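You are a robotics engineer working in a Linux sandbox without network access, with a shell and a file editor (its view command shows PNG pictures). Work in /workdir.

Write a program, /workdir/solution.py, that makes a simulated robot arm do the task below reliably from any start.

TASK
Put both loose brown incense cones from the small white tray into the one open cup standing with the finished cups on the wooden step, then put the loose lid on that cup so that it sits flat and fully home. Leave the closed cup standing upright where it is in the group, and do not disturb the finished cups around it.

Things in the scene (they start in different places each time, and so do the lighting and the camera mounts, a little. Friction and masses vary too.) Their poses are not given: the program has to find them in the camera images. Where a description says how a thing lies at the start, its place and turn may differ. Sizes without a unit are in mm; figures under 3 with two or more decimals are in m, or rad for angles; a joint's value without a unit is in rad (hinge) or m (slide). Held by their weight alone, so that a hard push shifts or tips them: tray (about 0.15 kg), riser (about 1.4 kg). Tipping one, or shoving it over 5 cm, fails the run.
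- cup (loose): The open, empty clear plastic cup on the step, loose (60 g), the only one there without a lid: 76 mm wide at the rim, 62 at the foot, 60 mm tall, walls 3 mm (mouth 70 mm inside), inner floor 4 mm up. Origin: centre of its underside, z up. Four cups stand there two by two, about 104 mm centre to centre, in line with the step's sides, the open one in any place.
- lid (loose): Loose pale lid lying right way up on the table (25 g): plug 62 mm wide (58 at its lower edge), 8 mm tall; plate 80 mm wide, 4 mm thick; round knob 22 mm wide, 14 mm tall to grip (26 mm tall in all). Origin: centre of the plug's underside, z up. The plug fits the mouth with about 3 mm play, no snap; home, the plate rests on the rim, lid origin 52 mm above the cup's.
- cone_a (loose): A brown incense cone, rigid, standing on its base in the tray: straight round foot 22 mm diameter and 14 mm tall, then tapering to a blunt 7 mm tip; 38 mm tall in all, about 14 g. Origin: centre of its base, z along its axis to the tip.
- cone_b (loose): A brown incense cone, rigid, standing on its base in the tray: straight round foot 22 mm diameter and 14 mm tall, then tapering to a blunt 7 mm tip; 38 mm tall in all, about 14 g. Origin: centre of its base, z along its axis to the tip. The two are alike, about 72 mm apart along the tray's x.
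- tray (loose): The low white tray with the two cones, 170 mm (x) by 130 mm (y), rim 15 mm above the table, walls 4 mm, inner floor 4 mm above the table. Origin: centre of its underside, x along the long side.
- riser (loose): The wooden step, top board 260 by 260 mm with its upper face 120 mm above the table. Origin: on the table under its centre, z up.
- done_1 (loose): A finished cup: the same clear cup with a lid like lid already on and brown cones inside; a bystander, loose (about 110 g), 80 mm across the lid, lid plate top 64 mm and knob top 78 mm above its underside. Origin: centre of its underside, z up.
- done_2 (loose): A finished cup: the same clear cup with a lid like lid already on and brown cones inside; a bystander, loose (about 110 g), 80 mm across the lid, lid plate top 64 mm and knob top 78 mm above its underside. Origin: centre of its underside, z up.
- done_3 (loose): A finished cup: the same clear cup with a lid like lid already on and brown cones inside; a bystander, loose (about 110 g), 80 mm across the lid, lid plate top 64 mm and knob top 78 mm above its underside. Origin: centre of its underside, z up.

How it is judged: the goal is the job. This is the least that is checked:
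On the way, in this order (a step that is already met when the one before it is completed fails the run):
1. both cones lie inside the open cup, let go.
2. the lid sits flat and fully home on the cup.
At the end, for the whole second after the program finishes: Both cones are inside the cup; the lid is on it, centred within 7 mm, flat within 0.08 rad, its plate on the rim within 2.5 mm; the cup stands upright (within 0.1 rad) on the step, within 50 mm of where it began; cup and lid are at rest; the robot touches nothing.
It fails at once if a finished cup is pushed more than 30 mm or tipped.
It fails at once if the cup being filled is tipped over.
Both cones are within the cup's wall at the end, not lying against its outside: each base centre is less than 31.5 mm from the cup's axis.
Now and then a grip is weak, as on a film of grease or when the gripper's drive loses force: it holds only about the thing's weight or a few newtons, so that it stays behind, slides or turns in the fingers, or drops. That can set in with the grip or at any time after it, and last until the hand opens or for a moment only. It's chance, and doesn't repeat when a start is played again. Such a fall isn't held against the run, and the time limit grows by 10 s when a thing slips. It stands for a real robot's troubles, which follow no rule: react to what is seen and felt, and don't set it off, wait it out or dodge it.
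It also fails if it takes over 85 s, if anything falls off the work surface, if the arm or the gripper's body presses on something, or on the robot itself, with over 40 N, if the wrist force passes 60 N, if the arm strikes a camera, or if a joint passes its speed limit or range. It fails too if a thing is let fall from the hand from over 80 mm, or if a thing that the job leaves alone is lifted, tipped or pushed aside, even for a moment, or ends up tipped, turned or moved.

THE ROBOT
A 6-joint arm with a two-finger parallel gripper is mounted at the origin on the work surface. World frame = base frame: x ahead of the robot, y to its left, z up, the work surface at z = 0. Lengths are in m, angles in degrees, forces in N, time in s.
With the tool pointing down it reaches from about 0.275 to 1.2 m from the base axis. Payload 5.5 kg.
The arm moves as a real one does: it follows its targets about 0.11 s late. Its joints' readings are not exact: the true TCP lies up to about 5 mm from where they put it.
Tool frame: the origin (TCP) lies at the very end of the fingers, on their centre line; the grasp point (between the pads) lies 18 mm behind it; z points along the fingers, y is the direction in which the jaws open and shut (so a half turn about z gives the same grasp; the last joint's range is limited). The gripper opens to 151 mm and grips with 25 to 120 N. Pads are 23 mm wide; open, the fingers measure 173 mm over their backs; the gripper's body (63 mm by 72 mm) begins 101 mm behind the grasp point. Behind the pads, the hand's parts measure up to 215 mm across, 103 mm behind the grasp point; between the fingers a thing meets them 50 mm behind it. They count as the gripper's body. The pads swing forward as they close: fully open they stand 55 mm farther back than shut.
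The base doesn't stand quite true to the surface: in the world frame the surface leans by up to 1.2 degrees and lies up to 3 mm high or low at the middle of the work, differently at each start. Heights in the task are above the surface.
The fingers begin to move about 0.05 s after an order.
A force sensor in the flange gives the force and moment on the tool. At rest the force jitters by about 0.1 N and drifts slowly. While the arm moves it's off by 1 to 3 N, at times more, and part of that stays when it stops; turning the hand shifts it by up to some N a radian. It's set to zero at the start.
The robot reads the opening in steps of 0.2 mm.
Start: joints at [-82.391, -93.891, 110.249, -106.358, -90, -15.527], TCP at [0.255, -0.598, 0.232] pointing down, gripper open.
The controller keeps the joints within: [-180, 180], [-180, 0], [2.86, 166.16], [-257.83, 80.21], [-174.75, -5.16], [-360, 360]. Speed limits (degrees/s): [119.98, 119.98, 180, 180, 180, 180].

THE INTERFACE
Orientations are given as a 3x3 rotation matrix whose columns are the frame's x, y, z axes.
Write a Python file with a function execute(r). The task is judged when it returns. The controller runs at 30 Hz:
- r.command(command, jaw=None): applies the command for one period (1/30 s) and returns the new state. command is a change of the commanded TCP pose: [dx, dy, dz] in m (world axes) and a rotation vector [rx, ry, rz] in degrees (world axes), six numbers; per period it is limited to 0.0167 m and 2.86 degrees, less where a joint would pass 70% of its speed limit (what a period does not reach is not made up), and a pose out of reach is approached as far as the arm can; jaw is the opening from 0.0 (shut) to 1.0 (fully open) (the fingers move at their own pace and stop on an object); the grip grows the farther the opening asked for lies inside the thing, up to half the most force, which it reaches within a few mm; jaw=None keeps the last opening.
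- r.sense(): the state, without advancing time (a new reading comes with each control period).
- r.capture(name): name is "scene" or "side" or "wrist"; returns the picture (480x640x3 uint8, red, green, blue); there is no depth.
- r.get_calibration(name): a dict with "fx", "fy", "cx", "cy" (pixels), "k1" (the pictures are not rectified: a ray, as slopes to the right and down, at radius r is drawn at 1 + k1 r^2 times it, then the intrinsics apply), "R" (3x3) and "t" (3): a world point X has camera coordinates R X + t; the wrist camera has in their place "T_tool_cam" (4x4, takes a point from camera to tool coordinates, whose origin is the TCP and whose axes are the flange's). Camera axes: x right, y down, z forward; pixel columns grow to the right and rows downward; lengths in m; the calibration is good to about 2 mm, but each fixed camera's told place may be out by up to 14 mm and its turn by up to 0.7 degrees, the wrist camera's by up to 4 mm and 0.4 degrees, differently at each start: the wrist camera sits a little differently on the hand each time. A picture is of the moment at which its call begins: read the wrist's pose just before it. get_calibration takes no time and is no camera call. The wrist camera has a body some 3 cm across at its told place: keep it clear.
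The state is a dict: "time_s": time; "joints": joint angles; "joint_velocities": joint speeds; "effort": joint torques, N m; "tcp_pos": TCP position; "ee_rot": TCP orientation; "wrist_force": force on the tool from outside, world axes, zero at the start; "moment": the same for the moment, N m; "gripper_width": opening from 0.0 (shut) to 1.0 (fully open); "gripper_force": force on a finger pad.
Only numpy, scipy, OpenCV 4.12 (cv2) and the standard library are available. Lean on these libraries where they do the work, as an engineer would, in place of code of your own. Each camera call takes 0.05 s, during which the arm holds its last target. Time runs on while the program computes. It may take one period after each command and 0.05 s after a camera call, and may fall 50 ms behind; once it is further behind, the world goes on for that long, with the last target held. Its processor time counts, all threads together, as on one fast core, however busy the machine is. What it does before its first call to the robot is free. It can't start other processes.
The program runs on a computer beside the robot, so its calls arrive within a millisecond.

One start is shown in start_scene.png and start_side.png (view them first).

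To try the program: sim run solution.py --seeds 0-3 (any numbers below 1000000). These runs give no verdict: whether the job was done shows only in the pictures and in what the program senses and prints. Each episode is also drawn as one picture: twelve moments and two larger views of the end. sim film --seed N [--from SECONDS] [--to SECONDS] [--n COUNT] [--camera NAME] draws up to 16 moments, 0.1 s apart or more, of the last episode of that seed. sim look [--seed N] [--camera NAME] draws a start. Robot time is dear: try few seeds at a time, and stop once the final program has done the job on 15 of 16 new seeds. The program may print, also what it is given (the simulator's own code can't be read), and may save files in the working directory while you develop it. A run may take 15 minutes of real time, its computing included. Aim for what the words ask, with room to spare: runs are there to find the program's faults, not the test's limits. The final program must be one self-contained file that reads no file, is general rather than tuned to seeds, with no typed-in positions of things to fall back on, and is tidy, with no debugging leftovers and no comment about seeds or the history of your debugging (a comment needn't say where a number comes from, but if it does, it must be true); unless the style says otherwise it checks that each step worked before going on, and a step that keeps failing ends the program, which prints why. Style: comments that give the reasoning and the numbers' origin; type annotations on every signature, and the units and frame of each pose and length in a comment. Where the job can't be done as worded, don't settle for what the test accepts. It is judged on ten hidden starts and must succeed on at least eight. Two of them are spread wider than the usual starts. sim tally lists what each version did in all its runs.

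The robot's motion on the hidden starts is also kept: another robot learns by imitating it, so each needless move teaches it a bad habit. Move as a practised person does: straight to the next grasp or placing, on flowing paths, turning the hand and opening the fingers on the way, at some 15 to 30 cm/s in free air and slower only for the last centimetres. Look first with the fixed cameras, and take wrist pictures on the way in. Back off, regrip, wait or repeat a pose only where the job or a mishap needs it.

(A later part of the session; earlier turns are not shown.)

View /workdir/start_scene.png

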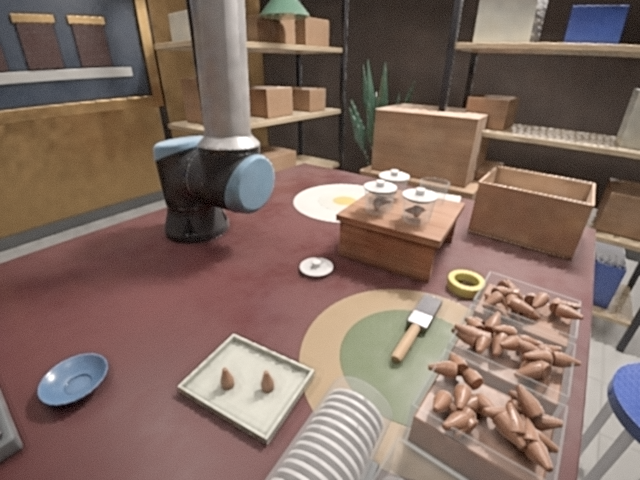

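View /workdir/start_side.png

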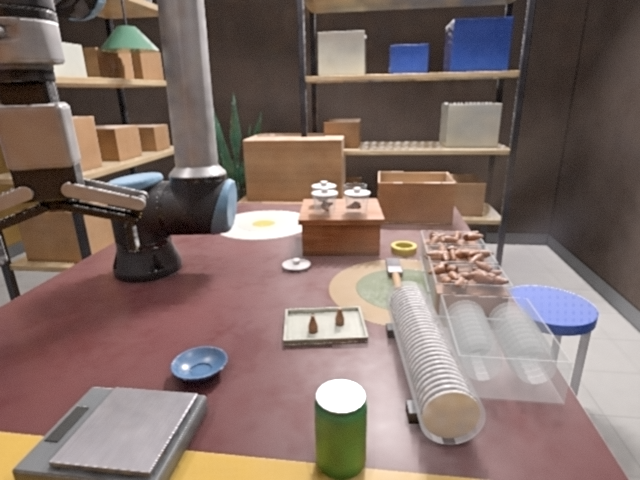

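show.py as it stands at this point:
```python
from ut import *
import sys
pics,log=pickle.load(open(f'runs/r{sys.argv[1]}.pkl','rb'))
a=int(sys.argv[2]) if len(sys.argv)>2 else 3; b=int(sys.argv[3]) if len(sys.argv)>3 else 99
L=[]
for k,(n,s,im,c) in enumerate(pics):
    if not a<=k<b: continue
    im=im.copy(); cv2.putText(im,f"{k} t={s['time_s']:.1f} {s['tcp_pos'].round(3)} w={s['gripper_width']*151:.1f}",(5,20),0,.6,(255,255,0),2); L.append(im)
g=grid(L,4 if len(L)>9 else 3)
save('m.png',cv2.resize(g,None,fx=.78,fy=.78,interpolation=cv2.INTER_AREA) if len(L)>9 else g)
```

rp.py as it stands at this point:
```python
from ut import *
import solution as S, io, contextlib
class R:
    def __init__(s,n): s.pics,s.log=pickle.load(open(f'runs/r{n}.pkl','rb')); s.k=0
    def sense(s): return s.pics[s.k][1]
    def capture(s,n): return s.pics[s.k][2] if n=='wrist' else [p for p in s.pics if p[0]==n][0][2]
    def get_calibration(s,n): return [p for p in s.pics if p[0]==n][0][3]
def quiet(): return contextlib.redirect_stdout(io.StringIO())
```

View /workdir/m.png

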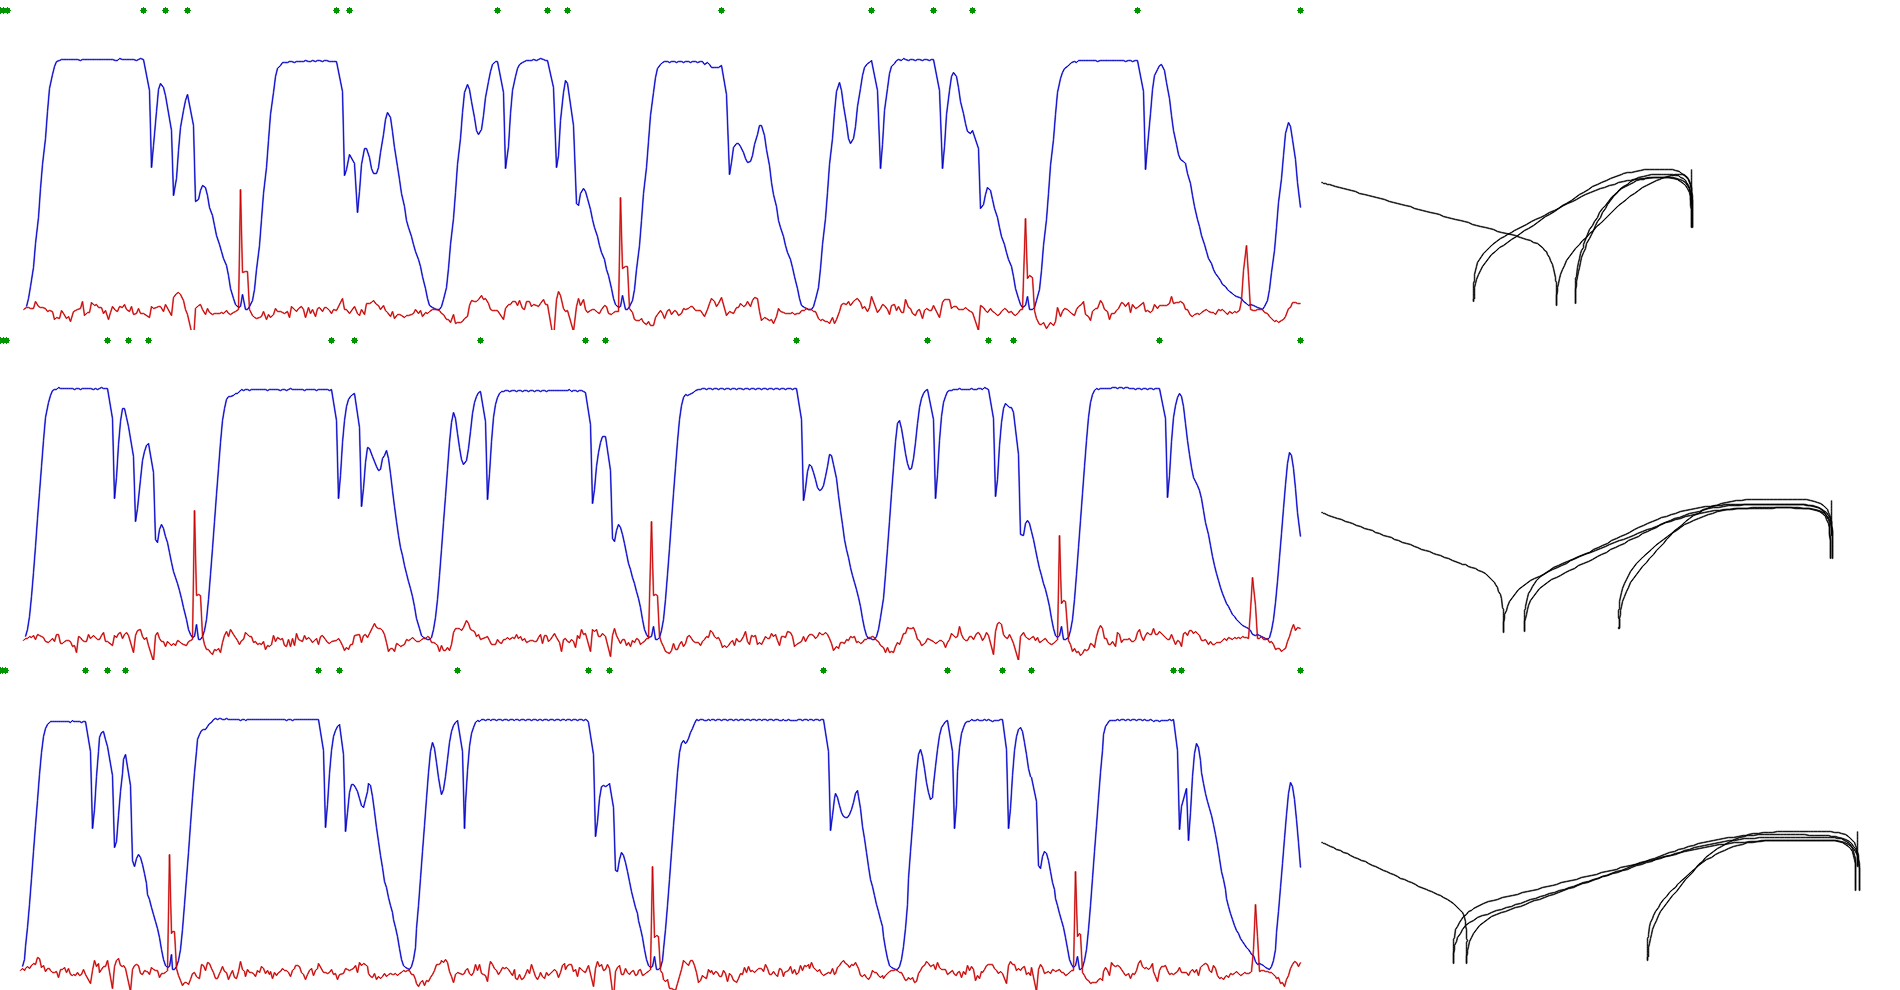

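```bash
cd /workdir; echo '{"drop":{"cone 1":[0.0,0.55],"cone 2":[0.9,1.05],"lid":[0.0,0.55]}}' > cfg.json; sim run dev.py --seeds 13-16 | cut -c1-200
```

```text
seed 13: ran (42.66 s, 1.56 s of it while the program computed)
  peaks (forces smoothed over 0.04 s; joint_speed as a share of its limit): {'wrist_N': 25.33, 'joint_speed': 0.45}
  printed:
      INJECT cone 1 [ 0.506 -0.095  0.099] from cup 0.359
    4.4 s, cone 1: it slipped from the fingers
      fit_cone 0.80 [0.501 0.034 0.   ] 285
      fit_cone 0.83 [0.503 0.036 0.   ] 285
      creep True 6.9
    12.4 s, cone 1: the open cup was not clearly seen
      new_in_cup 0.00
    16.0 s, cone 1: it does not show in the cup
      new_in_cup 0.46
      INJECT cone 2 [0.522 0.259 0.233] from cup 0.012
    23.0 s, cone 2: it slipped from the fingers
      new_in_cup 0.06
      fit_cone 0.58 [0.475 0.328 0.124] 0
      fit_cone 0.44 [0.459 0.261 0.124] 90
      fit_cone 0.57 [0.473 0.311 0.124] 0
      fit_cone 0.50 [0.477 0.325 0.124] 0
      fit_cone 0.46 [0.609 0.191 0.124] None
      fit_cone 0.43 [0.522 0.088 0.124] 195
      fit_cone 0.45 [0.472 0.327 0.124] 0
      fit_cone 0.48 [0.469 0.299 0.124] 0
      fit_cone 0.57 [0.458 0.147 0.124] 180
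      fit_cone 0.48 [ 0.663 -0.087 -0.   ] 60
      fit_cone 0.43 [0.654 0.194 0.124] 180
      fit_cone 0.44 [0.601 0.095 0.124] 0
      fit_cone 0.45 [ 0.687 -0.033 -0.   ] 240
      fit_cone 0.60 [ 0.587  0.569 -0.   ] 180
    Stopped: cone 2 is lost and cannot be found.
    rec 18
seed 14: ran (19.85 s, 1.28 s of it while the program computed)
  peaks (forces smoothed over 0.04 s; joint_speed as a share of its limit): {'wrist_N': 9.49, 'joint_speed': 0.45}
  printed:
      add warmth False [495.8 -22.7   3.4] 2
      INJECT cone 1 [0.514 0.129 0.215] from cup 0.180
    5.4 s, cone 1: it slipped from the fingers
      new_in_cup 0.00
      fit_cone 0.48 [0.38  0.329 0.12 ] 225
      fit_cone 0.43 [0.458 0.372 0.12 ] 15
      fit_cone 0.54 [0.353 0.349 0.12 ] 120
      fit_cone 0.48 [0.344 0.405 0.12 ] 255
      fit_cone 0.38 [0.532 0.221 0.12 ] 0
      fit_cone 0.44 [0.598 0.234 0.12 ] 195
      fit_cone 0.42 [0.611 0.238 0.12 ] 90
      fit_cone 0.34 [0.58  0.346 0.12 ] 240
      fit_cone 0.48 [0.565 0.413 0.12 ] 195
      fit_cone 0.45 [0.346 0.368 0.12 ] 0
    Stopped: cone 1 is lost and cannot be found.
    rec 16
seed 15: ran (7.59 s, 0.17 s of it while the program computed)
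  peaks (forces smoothed over 0.04 s; joint_speed as a share of its limit): {'wrist_N': 7.95, 'joint_speed': 0.26}
  printed:
      INJECT cone 1 [0.498 0.035 0.201] from cup 0.217
    4.9 s, cone 1: it slipped from the fingers
      fit_cone 0.68 [0.54 0.16 0.  ] None
    Stopped: cone 1 lies where the hand cannot get at it without disturbing something.
    rec 15
seed 16: ran (30.65 s, 1.35 s of it while the program computed)
  peaks (forces smoothed over 0.04 s; joint_speed as a share of its limit): {'wrist_N': 35.13, 'joint_speed': 0.53}
  printed:
      INJECT cone 1 [ 0.477 -0.045  0.195] from cup 0.370
    4.7 s, cone 1: it slipped from the fingers
      fit_cone 0.75 [ 0.449 -0.042  0.008] 45
      fit_cone 0.64 [ 0.442 -0.03   0.008] 15
      creep True 11.6
    14.4 s, cone 1: it does not show in the cup
      new_in_cup 0.00
      fit_cone 0.52 [0.396 0.392 0.122] 255
      fit_cone 0.50 [0.373 0.379 0.008] 0
      fit_cone 0.51 [0.612 0.392 0.122] 180
      fit_cone 0.55 [0.619 0.325 0.122] 180
      fit_cone 0.44 [0.608 0.196 0.122] 180
    Stopped: cone 1 is lost and cannot be found.
    rec 17
seed 13 drawn, picture: /workdir/pics/film_36_13.png
seed 14 drawn, picture: /workdir/pics/film_36_14.png
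seed 15 drawn, picture: /workdir/pics/film_36_15.png
seed 16 drawn, picture: /workdir/pics/film_36_16.png
4 run
```

```bash
cd /workdir; python3 show.py 18 6 26; cp m.png a.png; python3 show.py 17 6 22; cp m.png b.png; python3 show.py 16 6 18; cp m.png c.png; python3 show.py 15 3 9; cp m.png d.png
```

View /workdir/a.png

View /workdir/b.png

View /workdir/c.png

View /workdir/d.png

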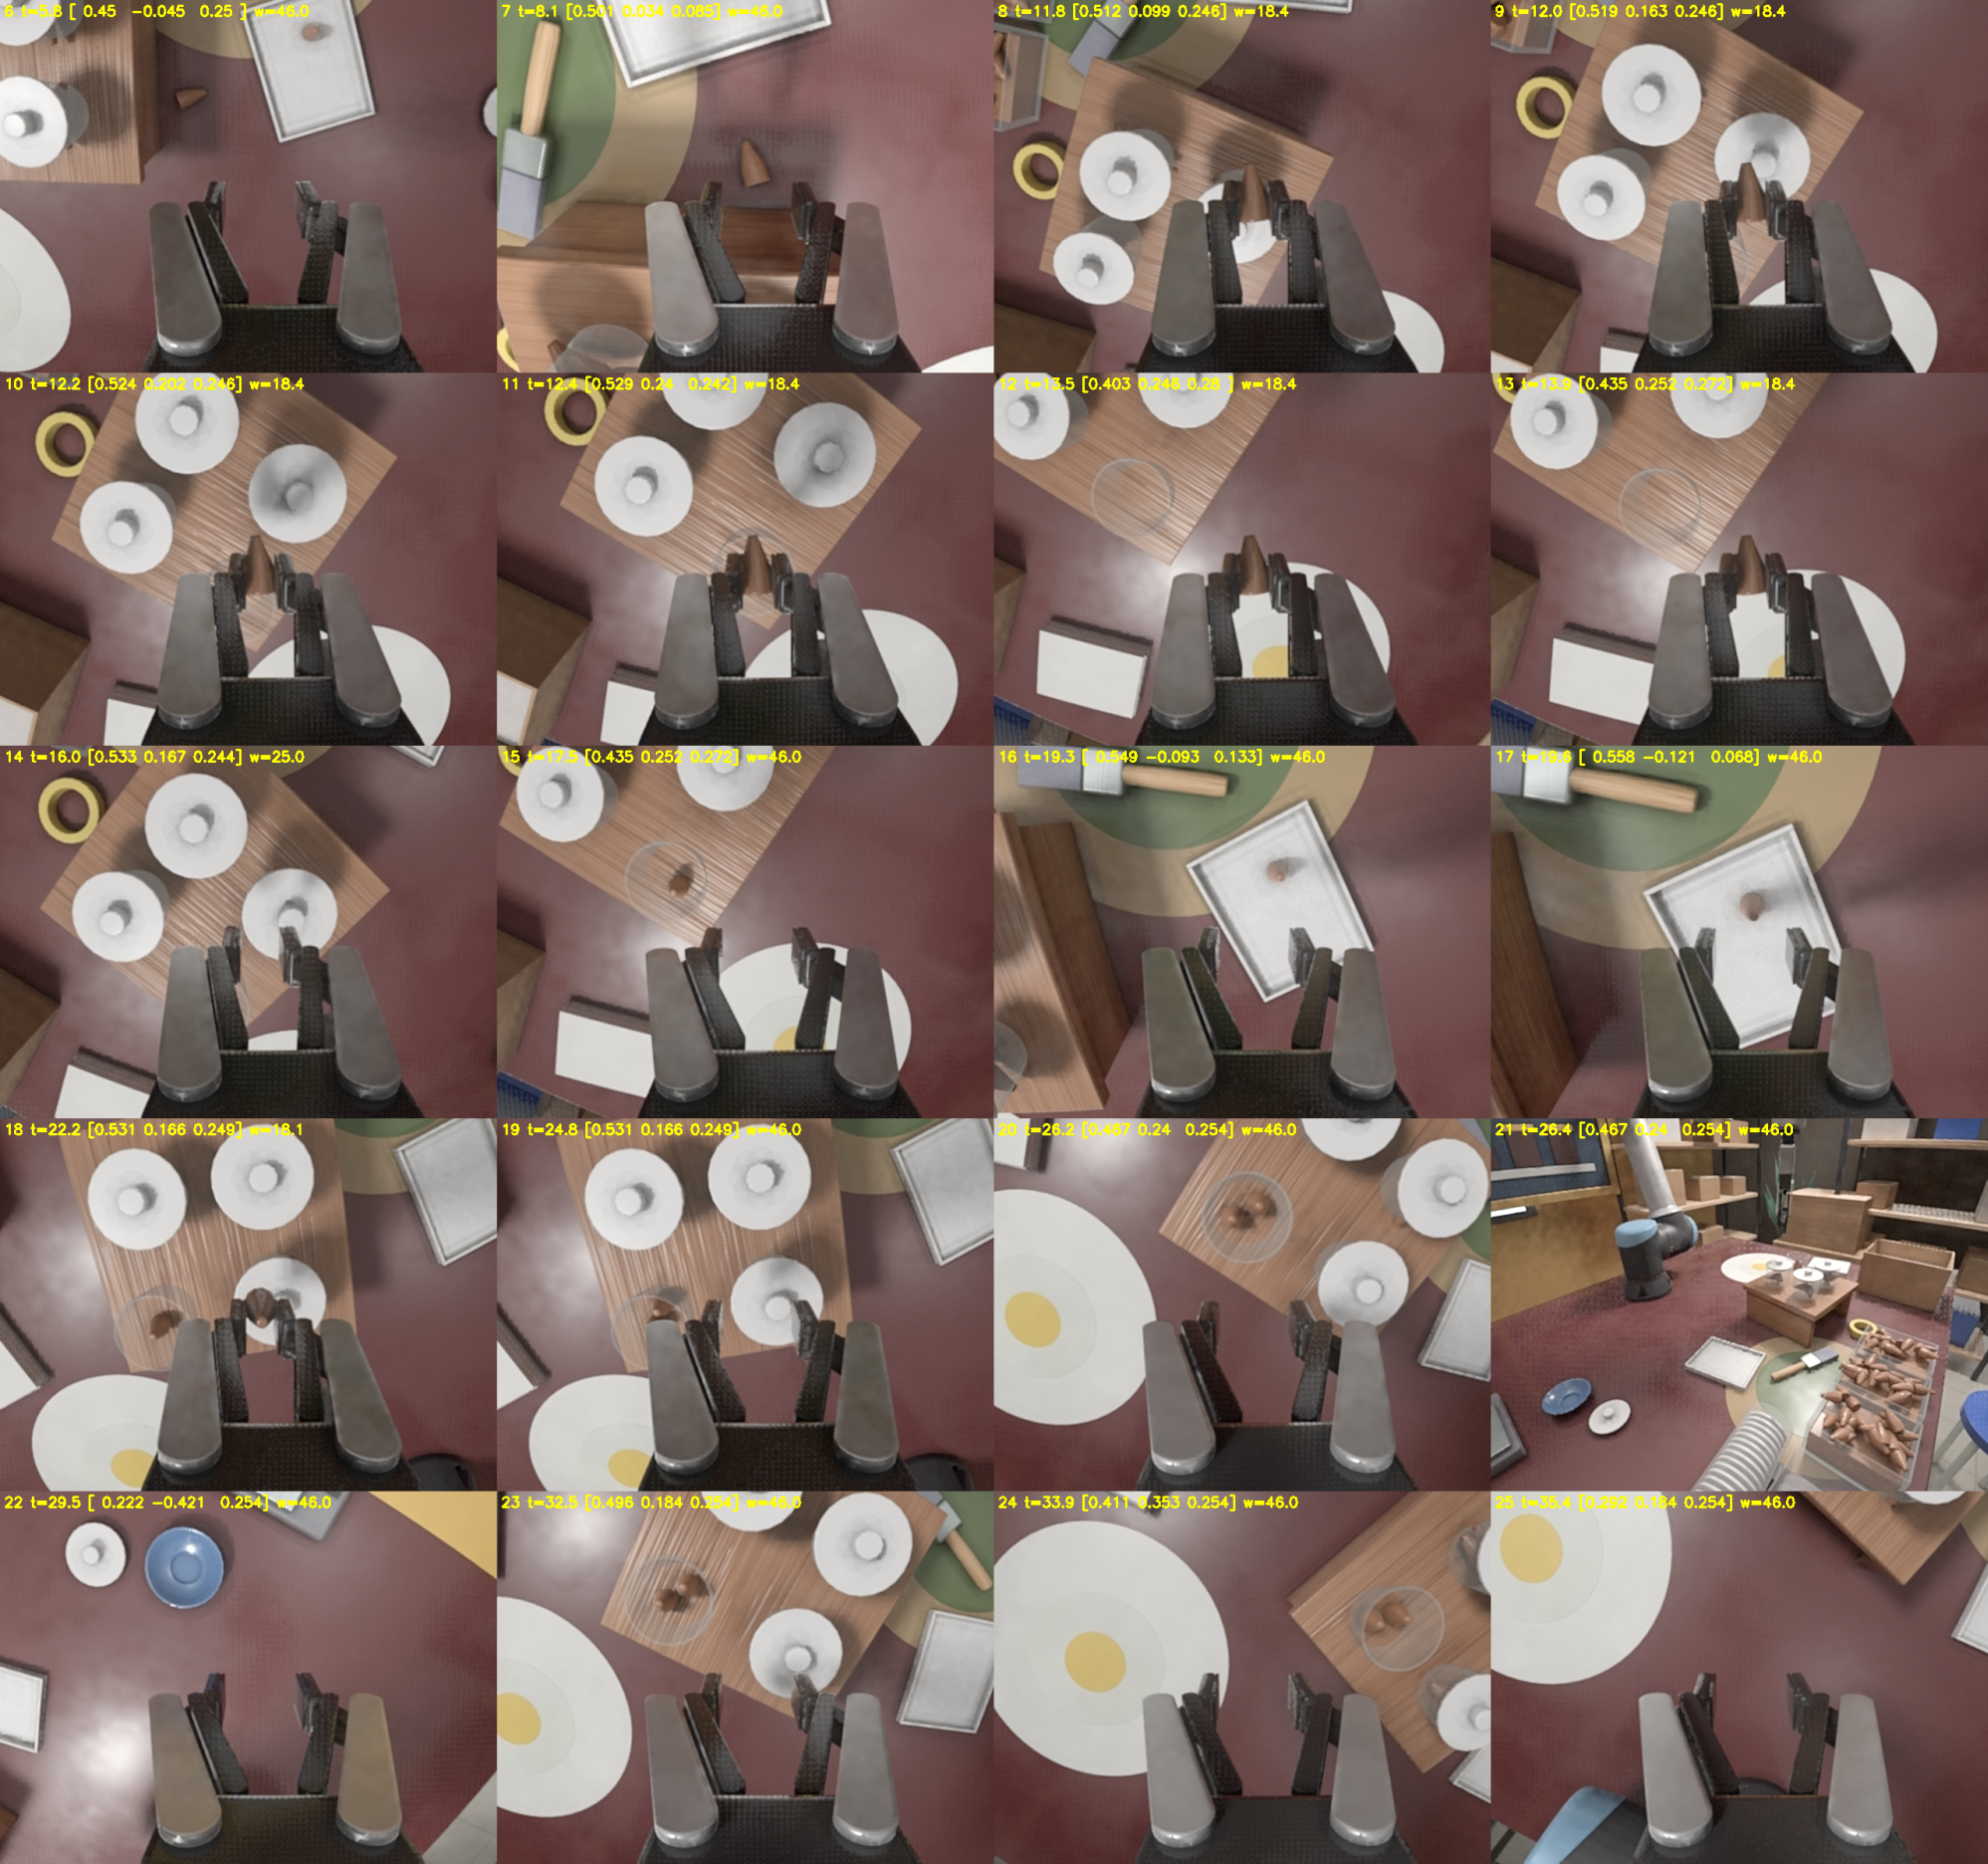

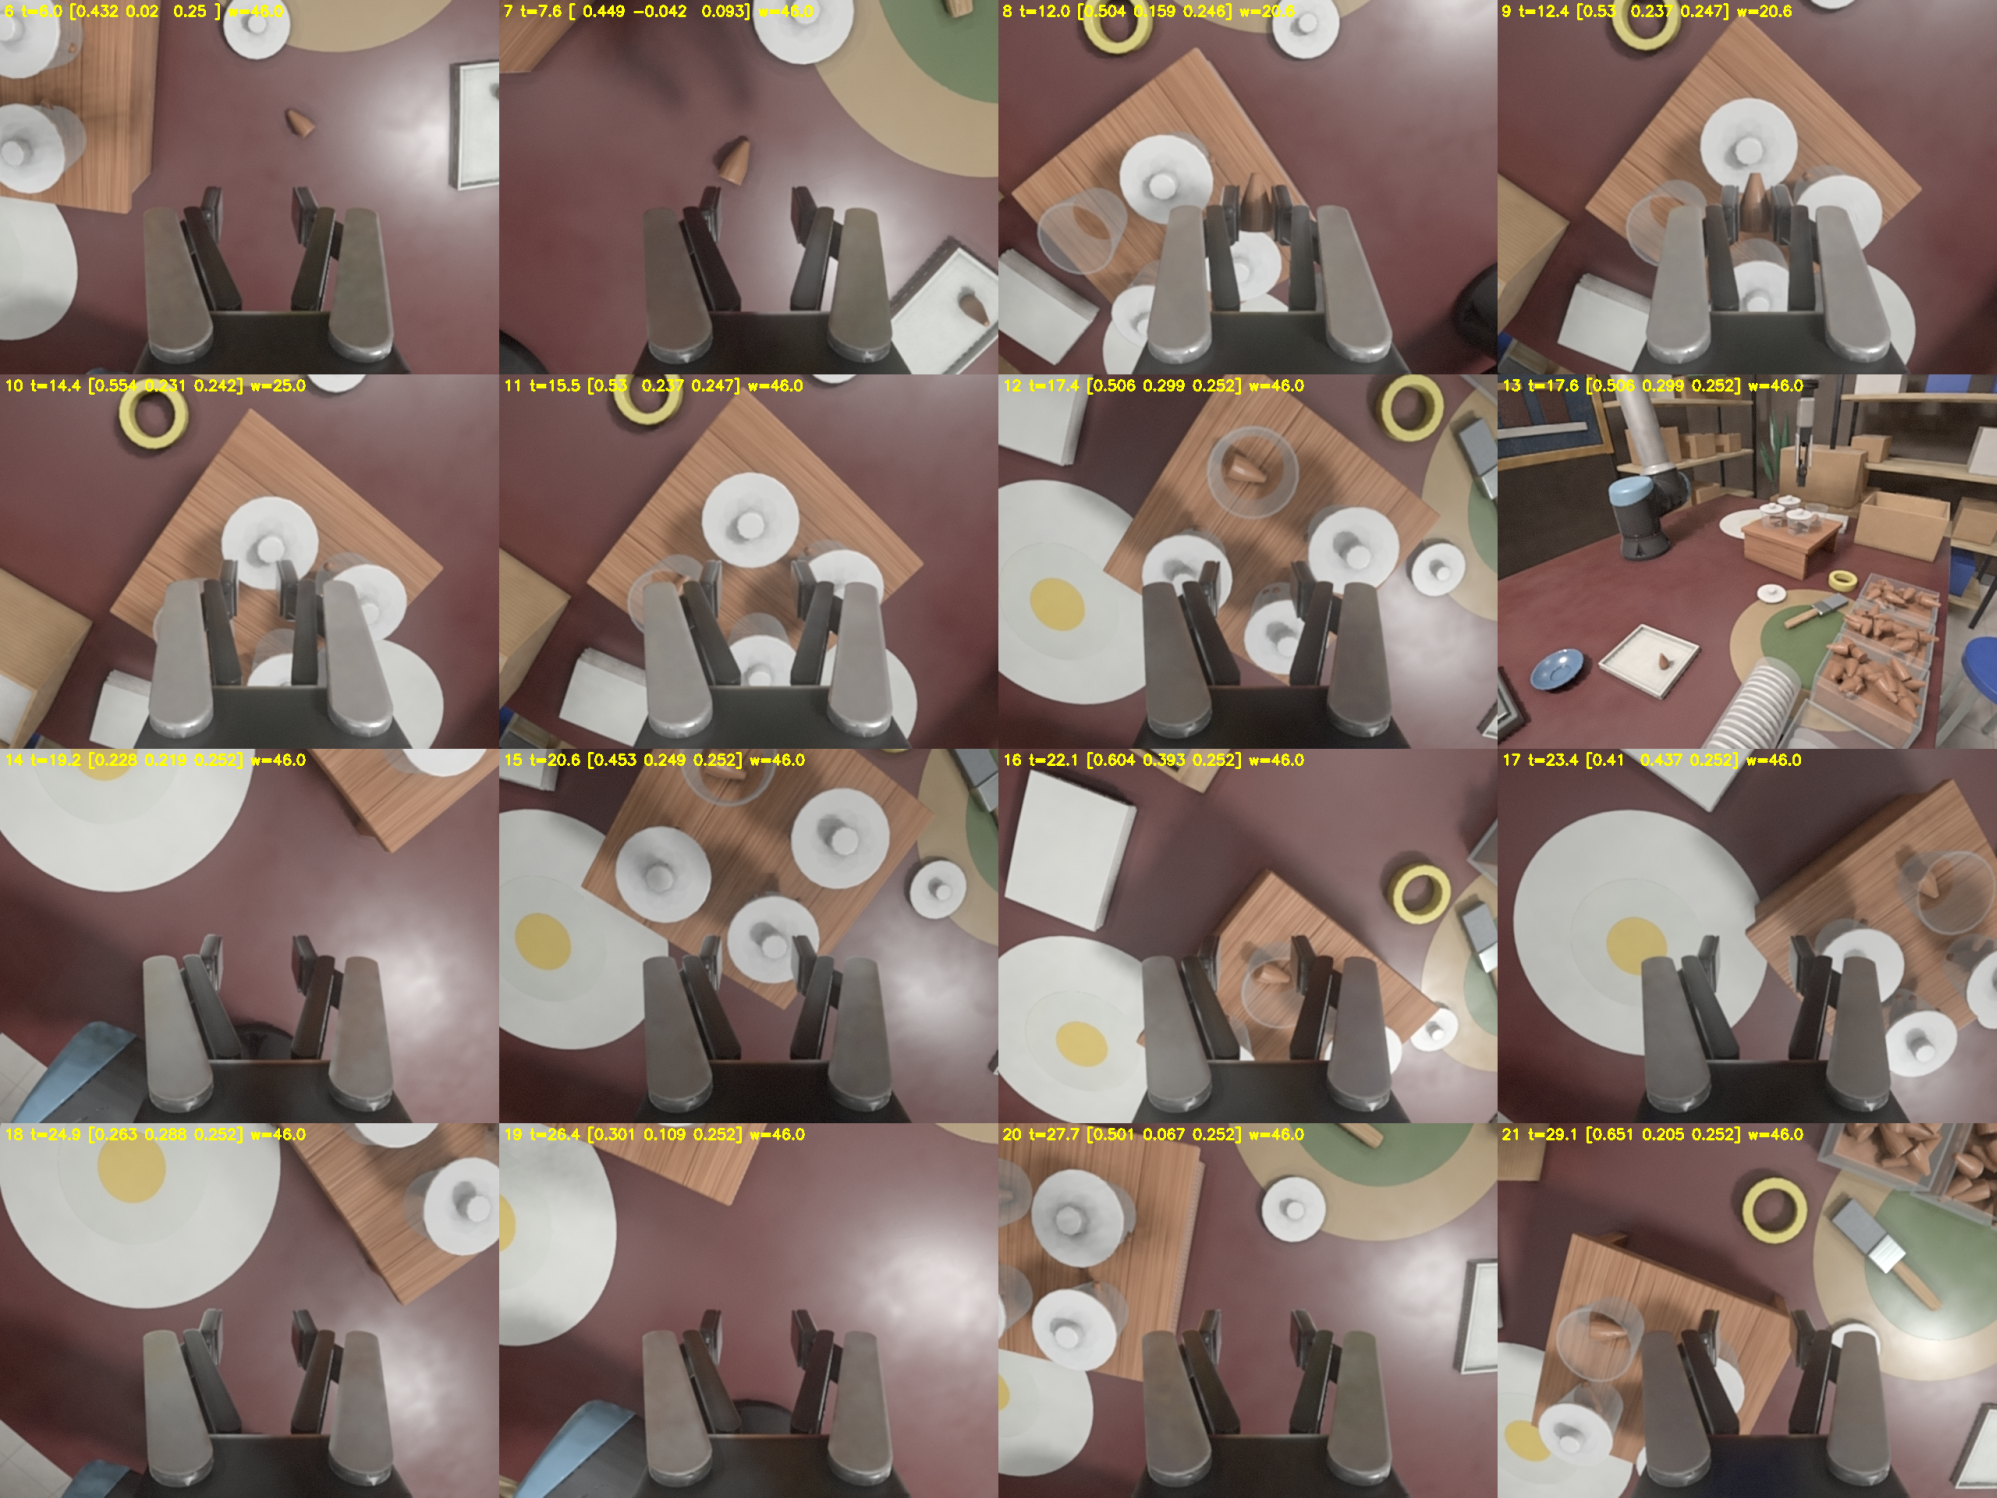

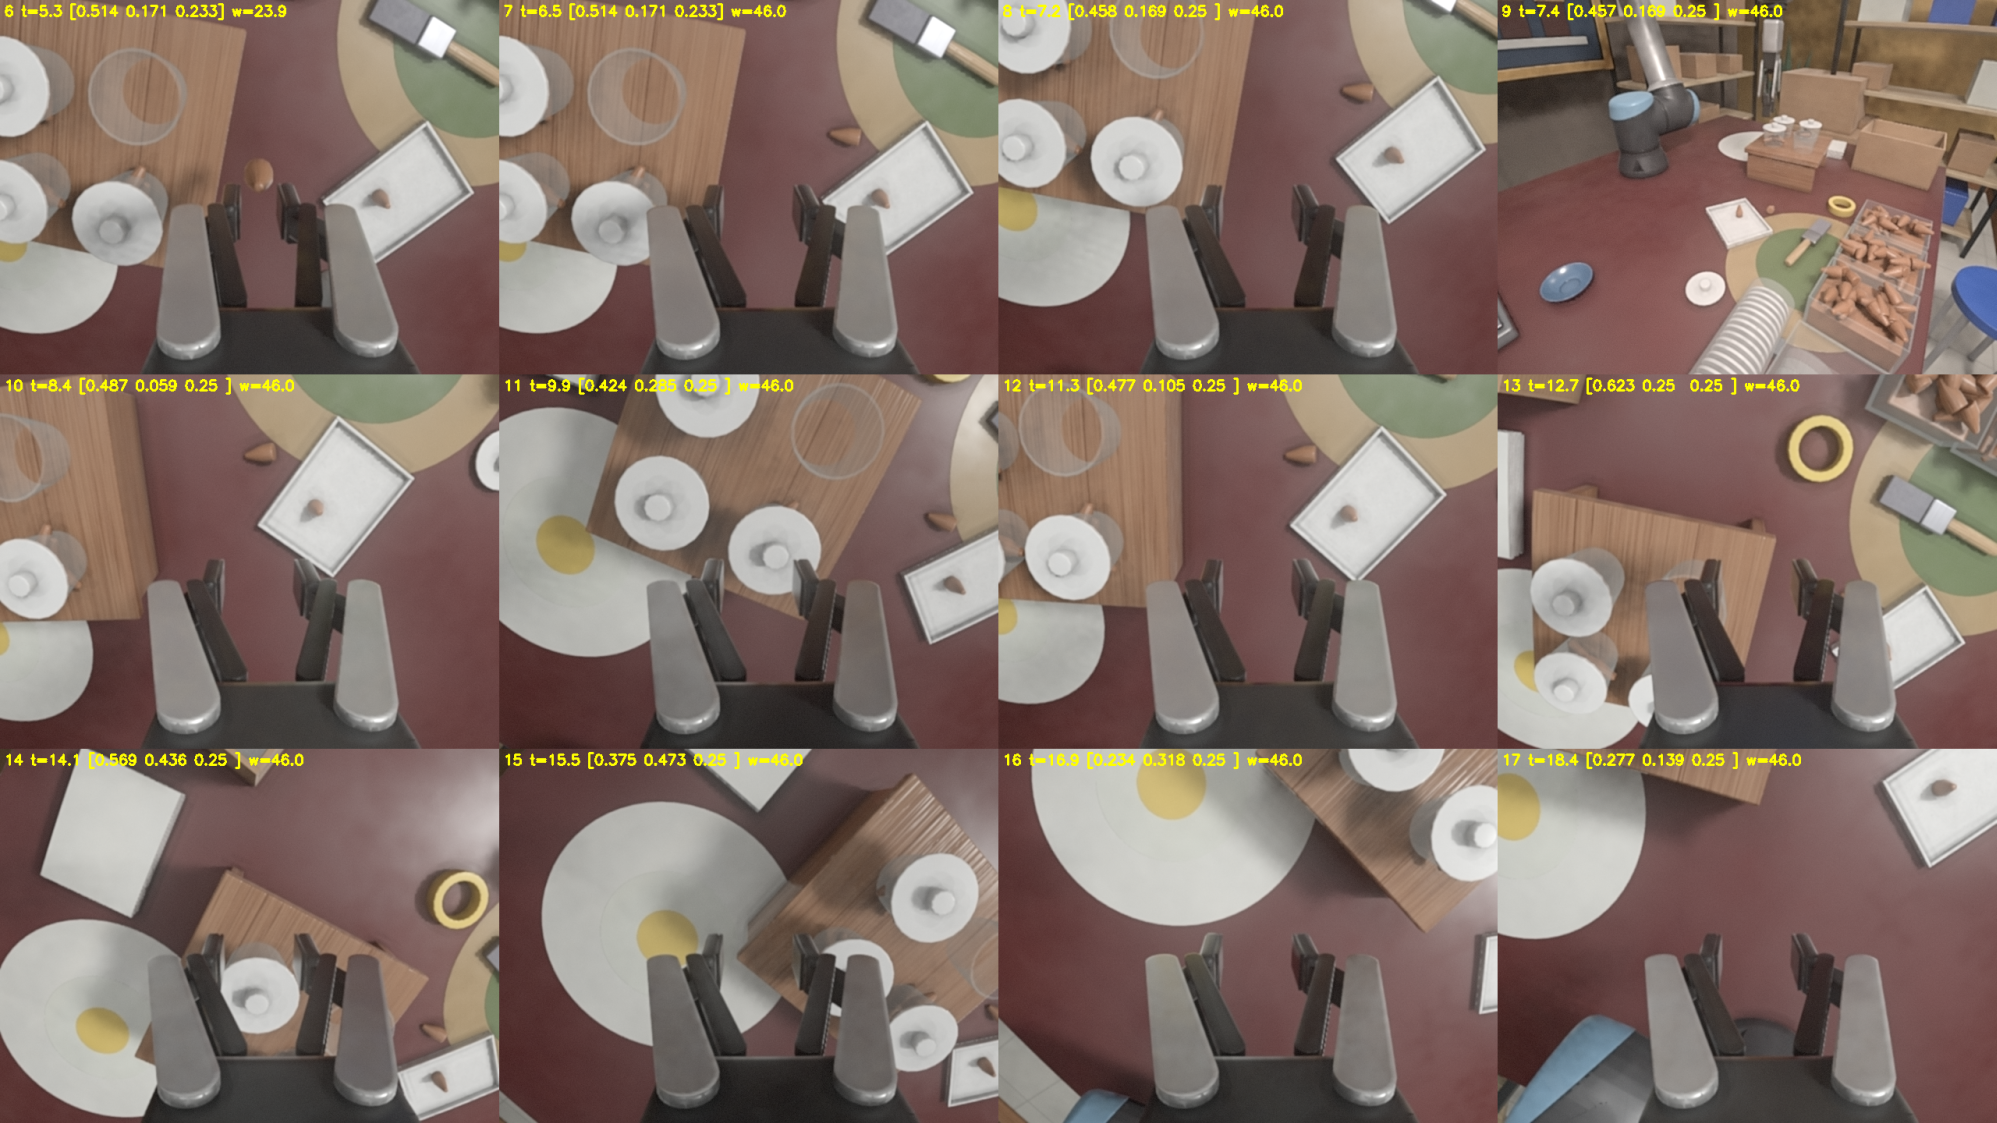

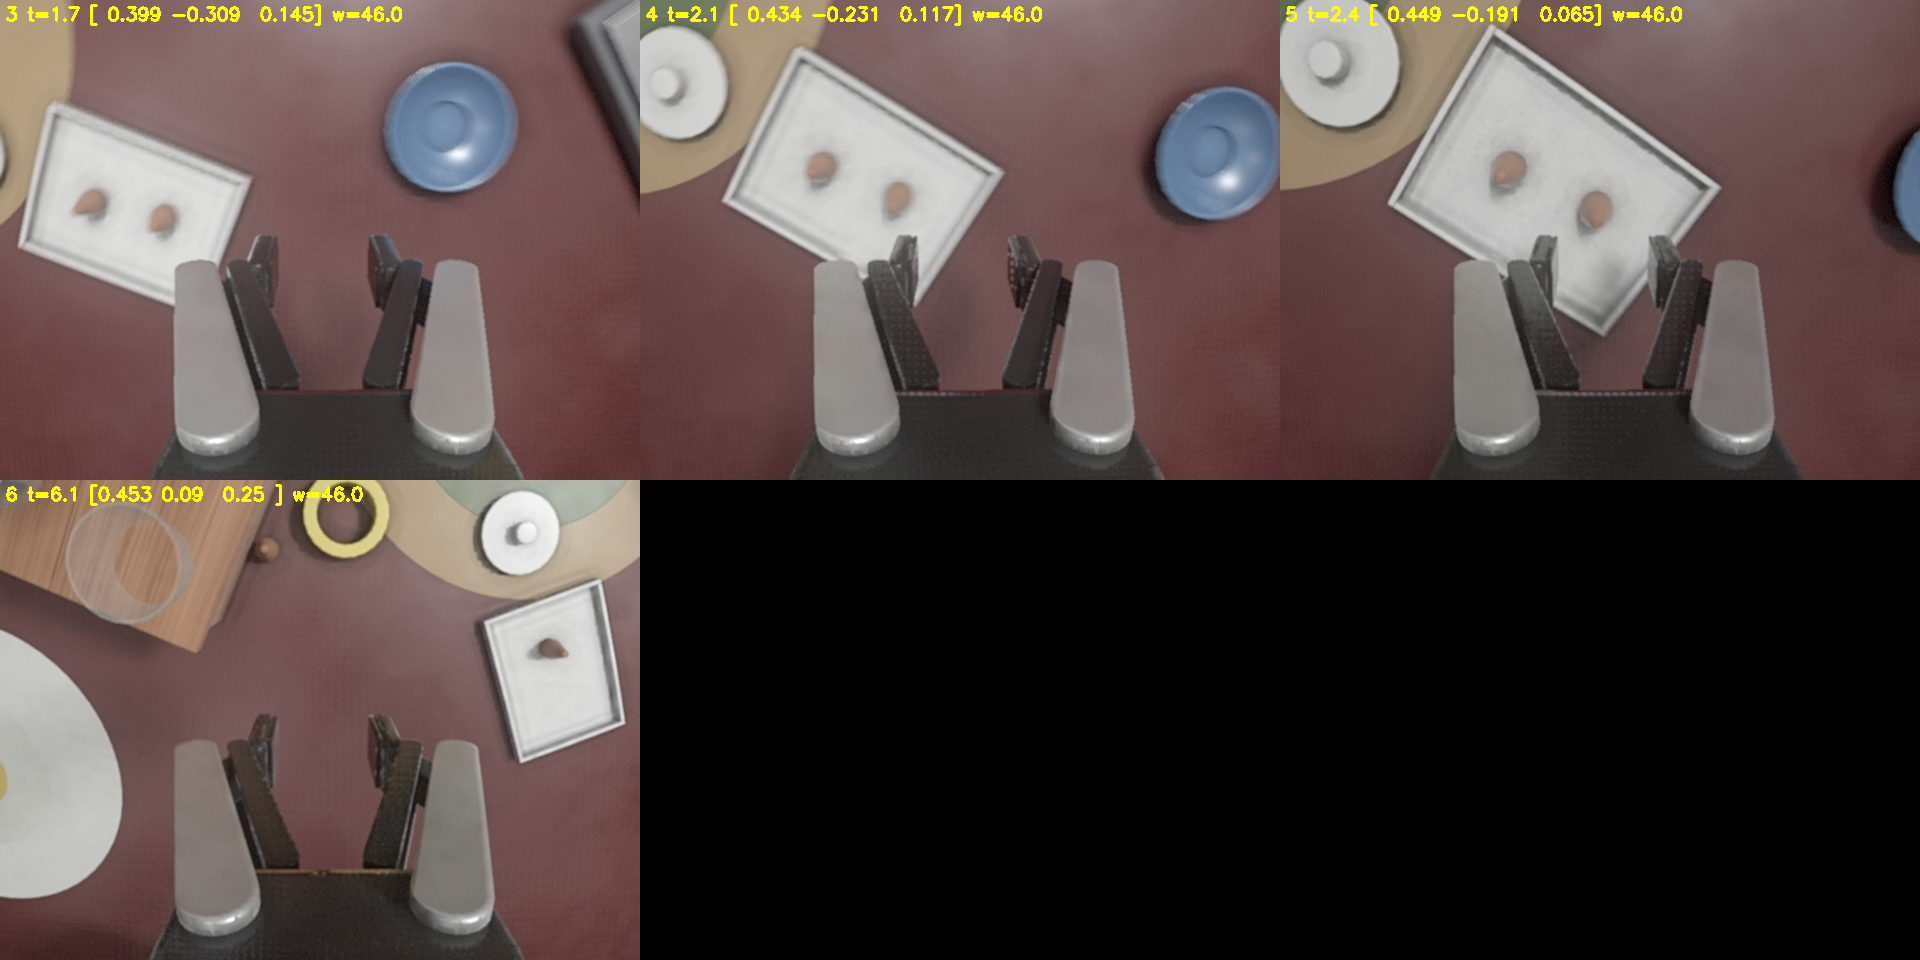

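```bash
cd /workdir; cat > t7.py <<'E'
from rp import *
for n in (0,2,3,4,5,6,7,8,9,11,12,13,14,15,16,17,18):
    r=R(n)
    with quiet():
        j=S.Job(r)
        for r.k in (3,4): j.see_cones(j.cones[0])
    v=j.arm.wrist_view(); p=S.Plan(v,j.cones[0].track.place+.015*S.UP,.005,.001); h=cv2.cvtColor(p.rgb,cv2.COLOR_RGB2HSV).reshape(-1,3)
    a=cv2.cvtColor(v.image[:230].astype('f4'),cv2.COLOR_RGB2HSV).reshape(-1,3); a=a[a[:,1]>.2]; H=(a[:,0]+30)%360-30
    m=H[(H>26)&(H<50)]; t=H[H<12]
    print(n,'cone',np.percentile(h[:,0],[5,50,95]).round(),h[:,1].mean().round(2),'mat',np.percentile(m,[5,50]).round() if len(m) else 0,'table',np.percentile(t,[50,95]).round())
for n in(17,18):
    pics,log=pickle.load(open(f'runs/r{n}.pkl','rb'))
    F=np.array([s['wrist_force'] for c,_,s in log]); k=np.argmax(np.linalg.norm(F-F[np.maximum(np.arange(len(F))-15,0)],axis=1))
    for c,jw,s in log[k-26:k+12:2]: print(round(s['time_s'],2),s['tcp_pos']*1e3,s['wrist_force'].round(1),round(s['gripper_width']*151,1),round(s['gripper_force']))
E
python3 t7.py
```

```text
0 cone [21. 22. 24.] 0.29 mat [28. 35.] table [0. 2.]
2 cone [16. 18. 20.] 0.21 mat [32. 34.] table [0. 2.]
3 cone [21. 23. 23.] 0.3 mat [33. 35.] table [0. 2.]
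4 cone [19. 20. 22.] 0.27 mat 0 table [0. 2.]
5 cone [16. 18. 21.] 0.24 mat [33. 34.] table [0. 0.]
6 cone [21. 22. 24.] 0.27 mat [34. 35.] table [2. 4.]
7 cone [19. 20. 22.] 0.26 mat [29. 34.] table [0. 2.]
8 cone [22. 24. 24.] 0.3 mat [35. 36.] table [0. 2.]
9 cone [22. 23. 24.] 0.3 mat [34. 35.] table [2. 4.]
11 cone [22. 23. 25.] 0.3 mat [31. 35.] table [4. 5.]
12 cone [22. 23. 24.] 0.32 mat [34. 36.] table [0. 2.]
13 cone [23. 25. 27.] 0.23 mat [34. 35.] table [2. 6.]
14 cone [21. 22. 23.] 0.29 mat [32. 35.] table [0. 2.]
15 cone [20. 21. 22.] 0.25 mat [34. 35.] table [0. 2.]
16 cone [21. 22. 23.] 0.24 mat [34. 35.] table [2. 5.]
17 cone [23. 23. 25.] 0.26 mat [31. 36.] table [0. 2.]
18 cone [19. 21. 22.] 0.21 mat [30. 33.] table [0. 2.]
9.19 [442.4328 -30.3897  10.3858] [4.  3.9 0.5] 46.0 0
9.26 [442.4357 -30.3883   9.5837] [4.2 3.8 0.1] 46.0 0
9.32 [442.4416 -30.3907   8.7894] [4.2 3.7 0.7] 46.0 0
9.39 [442.4422 -30.3913   7.991 ] [4.1 3.9 0.2] 46.0 0
9.46 [442.4447 -30.3879   7.1907] [4.2 4.  0.4] 46.0 0
9.53 [442.4394 -30.3913   6.3906] [4.  3.8 0.2] 46.0 0
9.59 [442.4429 -30.3884   5.5909] [4.1 4.1 0.4] 46.0 0
9.66 [442.4463 -30.3942   4.7926] [ 3.8  3.7 -0. ] 46.0 0
9.72 [442.4418 -30.3945   3.9903] [3.6 4.2 0.1] 46.0 0
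9.79 [442.4466 -30.3947   3.1952] [4.  4.  0.2] 46.0 0
9.86 [442.4408 -30.3913   2.3892] [4.4 3.7 0.1] 46.0 0
9.93 [442.4448 -30.3932   1.5942] [4.1 3.8 0.8] 46.0 0
9.99 [442.4371 -30.3884   0.7877] [4.2 3.9 0.2] 46.0 0
10.06 [442.6508 -30.7151   0.3889] [-13.3   9.8  39. ] 46.0 20
10.12 [442.5233 -30.5765   0.7358] [1.2 7.  3.8] 46.0 2
10.19 [442.4787 -30.5001   1.9499] [ 4.5  4.2 -0.8] 46.0 0
10.26 [442.4501 -30.4816   4.3426] [ 3.8  3.8 -0.6] 46.0 0
10.32 [442.6516 -30.5743   6.2915] [4.4 3.7 0.5] 39.6 0
10.39 [442.6743 -30.5838   6.9228] [ 4.3  4.  -0.2] 29.0 0
9.05 [503.3159  36.0726   9.932 ] [1.4 2.  0.1] 46.0 0
9.12 [503.3258  36.0713   8.1139] [0.9 1.3 0.7] 46.0 0
9.18 [503.3361  36.0714   6.6795] [1.  1.9 0.2] 46.0 0
9.25 [503.354   36.0618   5.5377] [1.1 1.8 0. ] 46.0 0
9.32 [503.3657  36.059    4.5638] [0.9 1.4 0.1] 46.0 0
9.38 [503.3708  36.0603   3.7059] [0.9 1.8 0. ] 46.0 0
9.45 [503.3871  36.0532   2.9054] [0.9 1.9 0.4] 46.0 0
9.52 [503.3916  36.0554   2.1035] [1.1 1.5 0.4] 46.0 0
9.58 [503.3952  36.0545   1.3056] [0.9 1.7 0.5] 46.0 0
9.65 [503.3951  36.0583   0.5037] [1.3 1.9 0.3] 46.0 0
9.72 [503.3974  36.0538  -0.2941] [1.6 1.6 0.7] 46.0 0
9.78 [503.3952  36.056   -1.0945] [1.1 1.7 0.8] 46.0 0
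9.85 [503.3953  36.053   -1.8948] [1.1 1.8 0.6] 46.0 0
9.92 [503.5979  35.9951  -2.4457] [-10.7   5.   33.5] 46.0 17
9.98 [503.4171  36.0587  -2.1399] [ 0.8  1.7 -0.4] 46.0 0
10.05 [503.318   36.0737  -0.895 ] [ 0.8  1.8 -0.6] 46.0 0
10.12 [503.2875  36.0765   1.5074] [0.9 1.8 0.4] 46.0 0
10.18 [503.5097  36.0269   3.4667] [ 1.2  2.  -0. ] 39.6 0
10.25 [503.5235  36.0263   4.0948] [1.1 2.  0.1] 29.0 0
```

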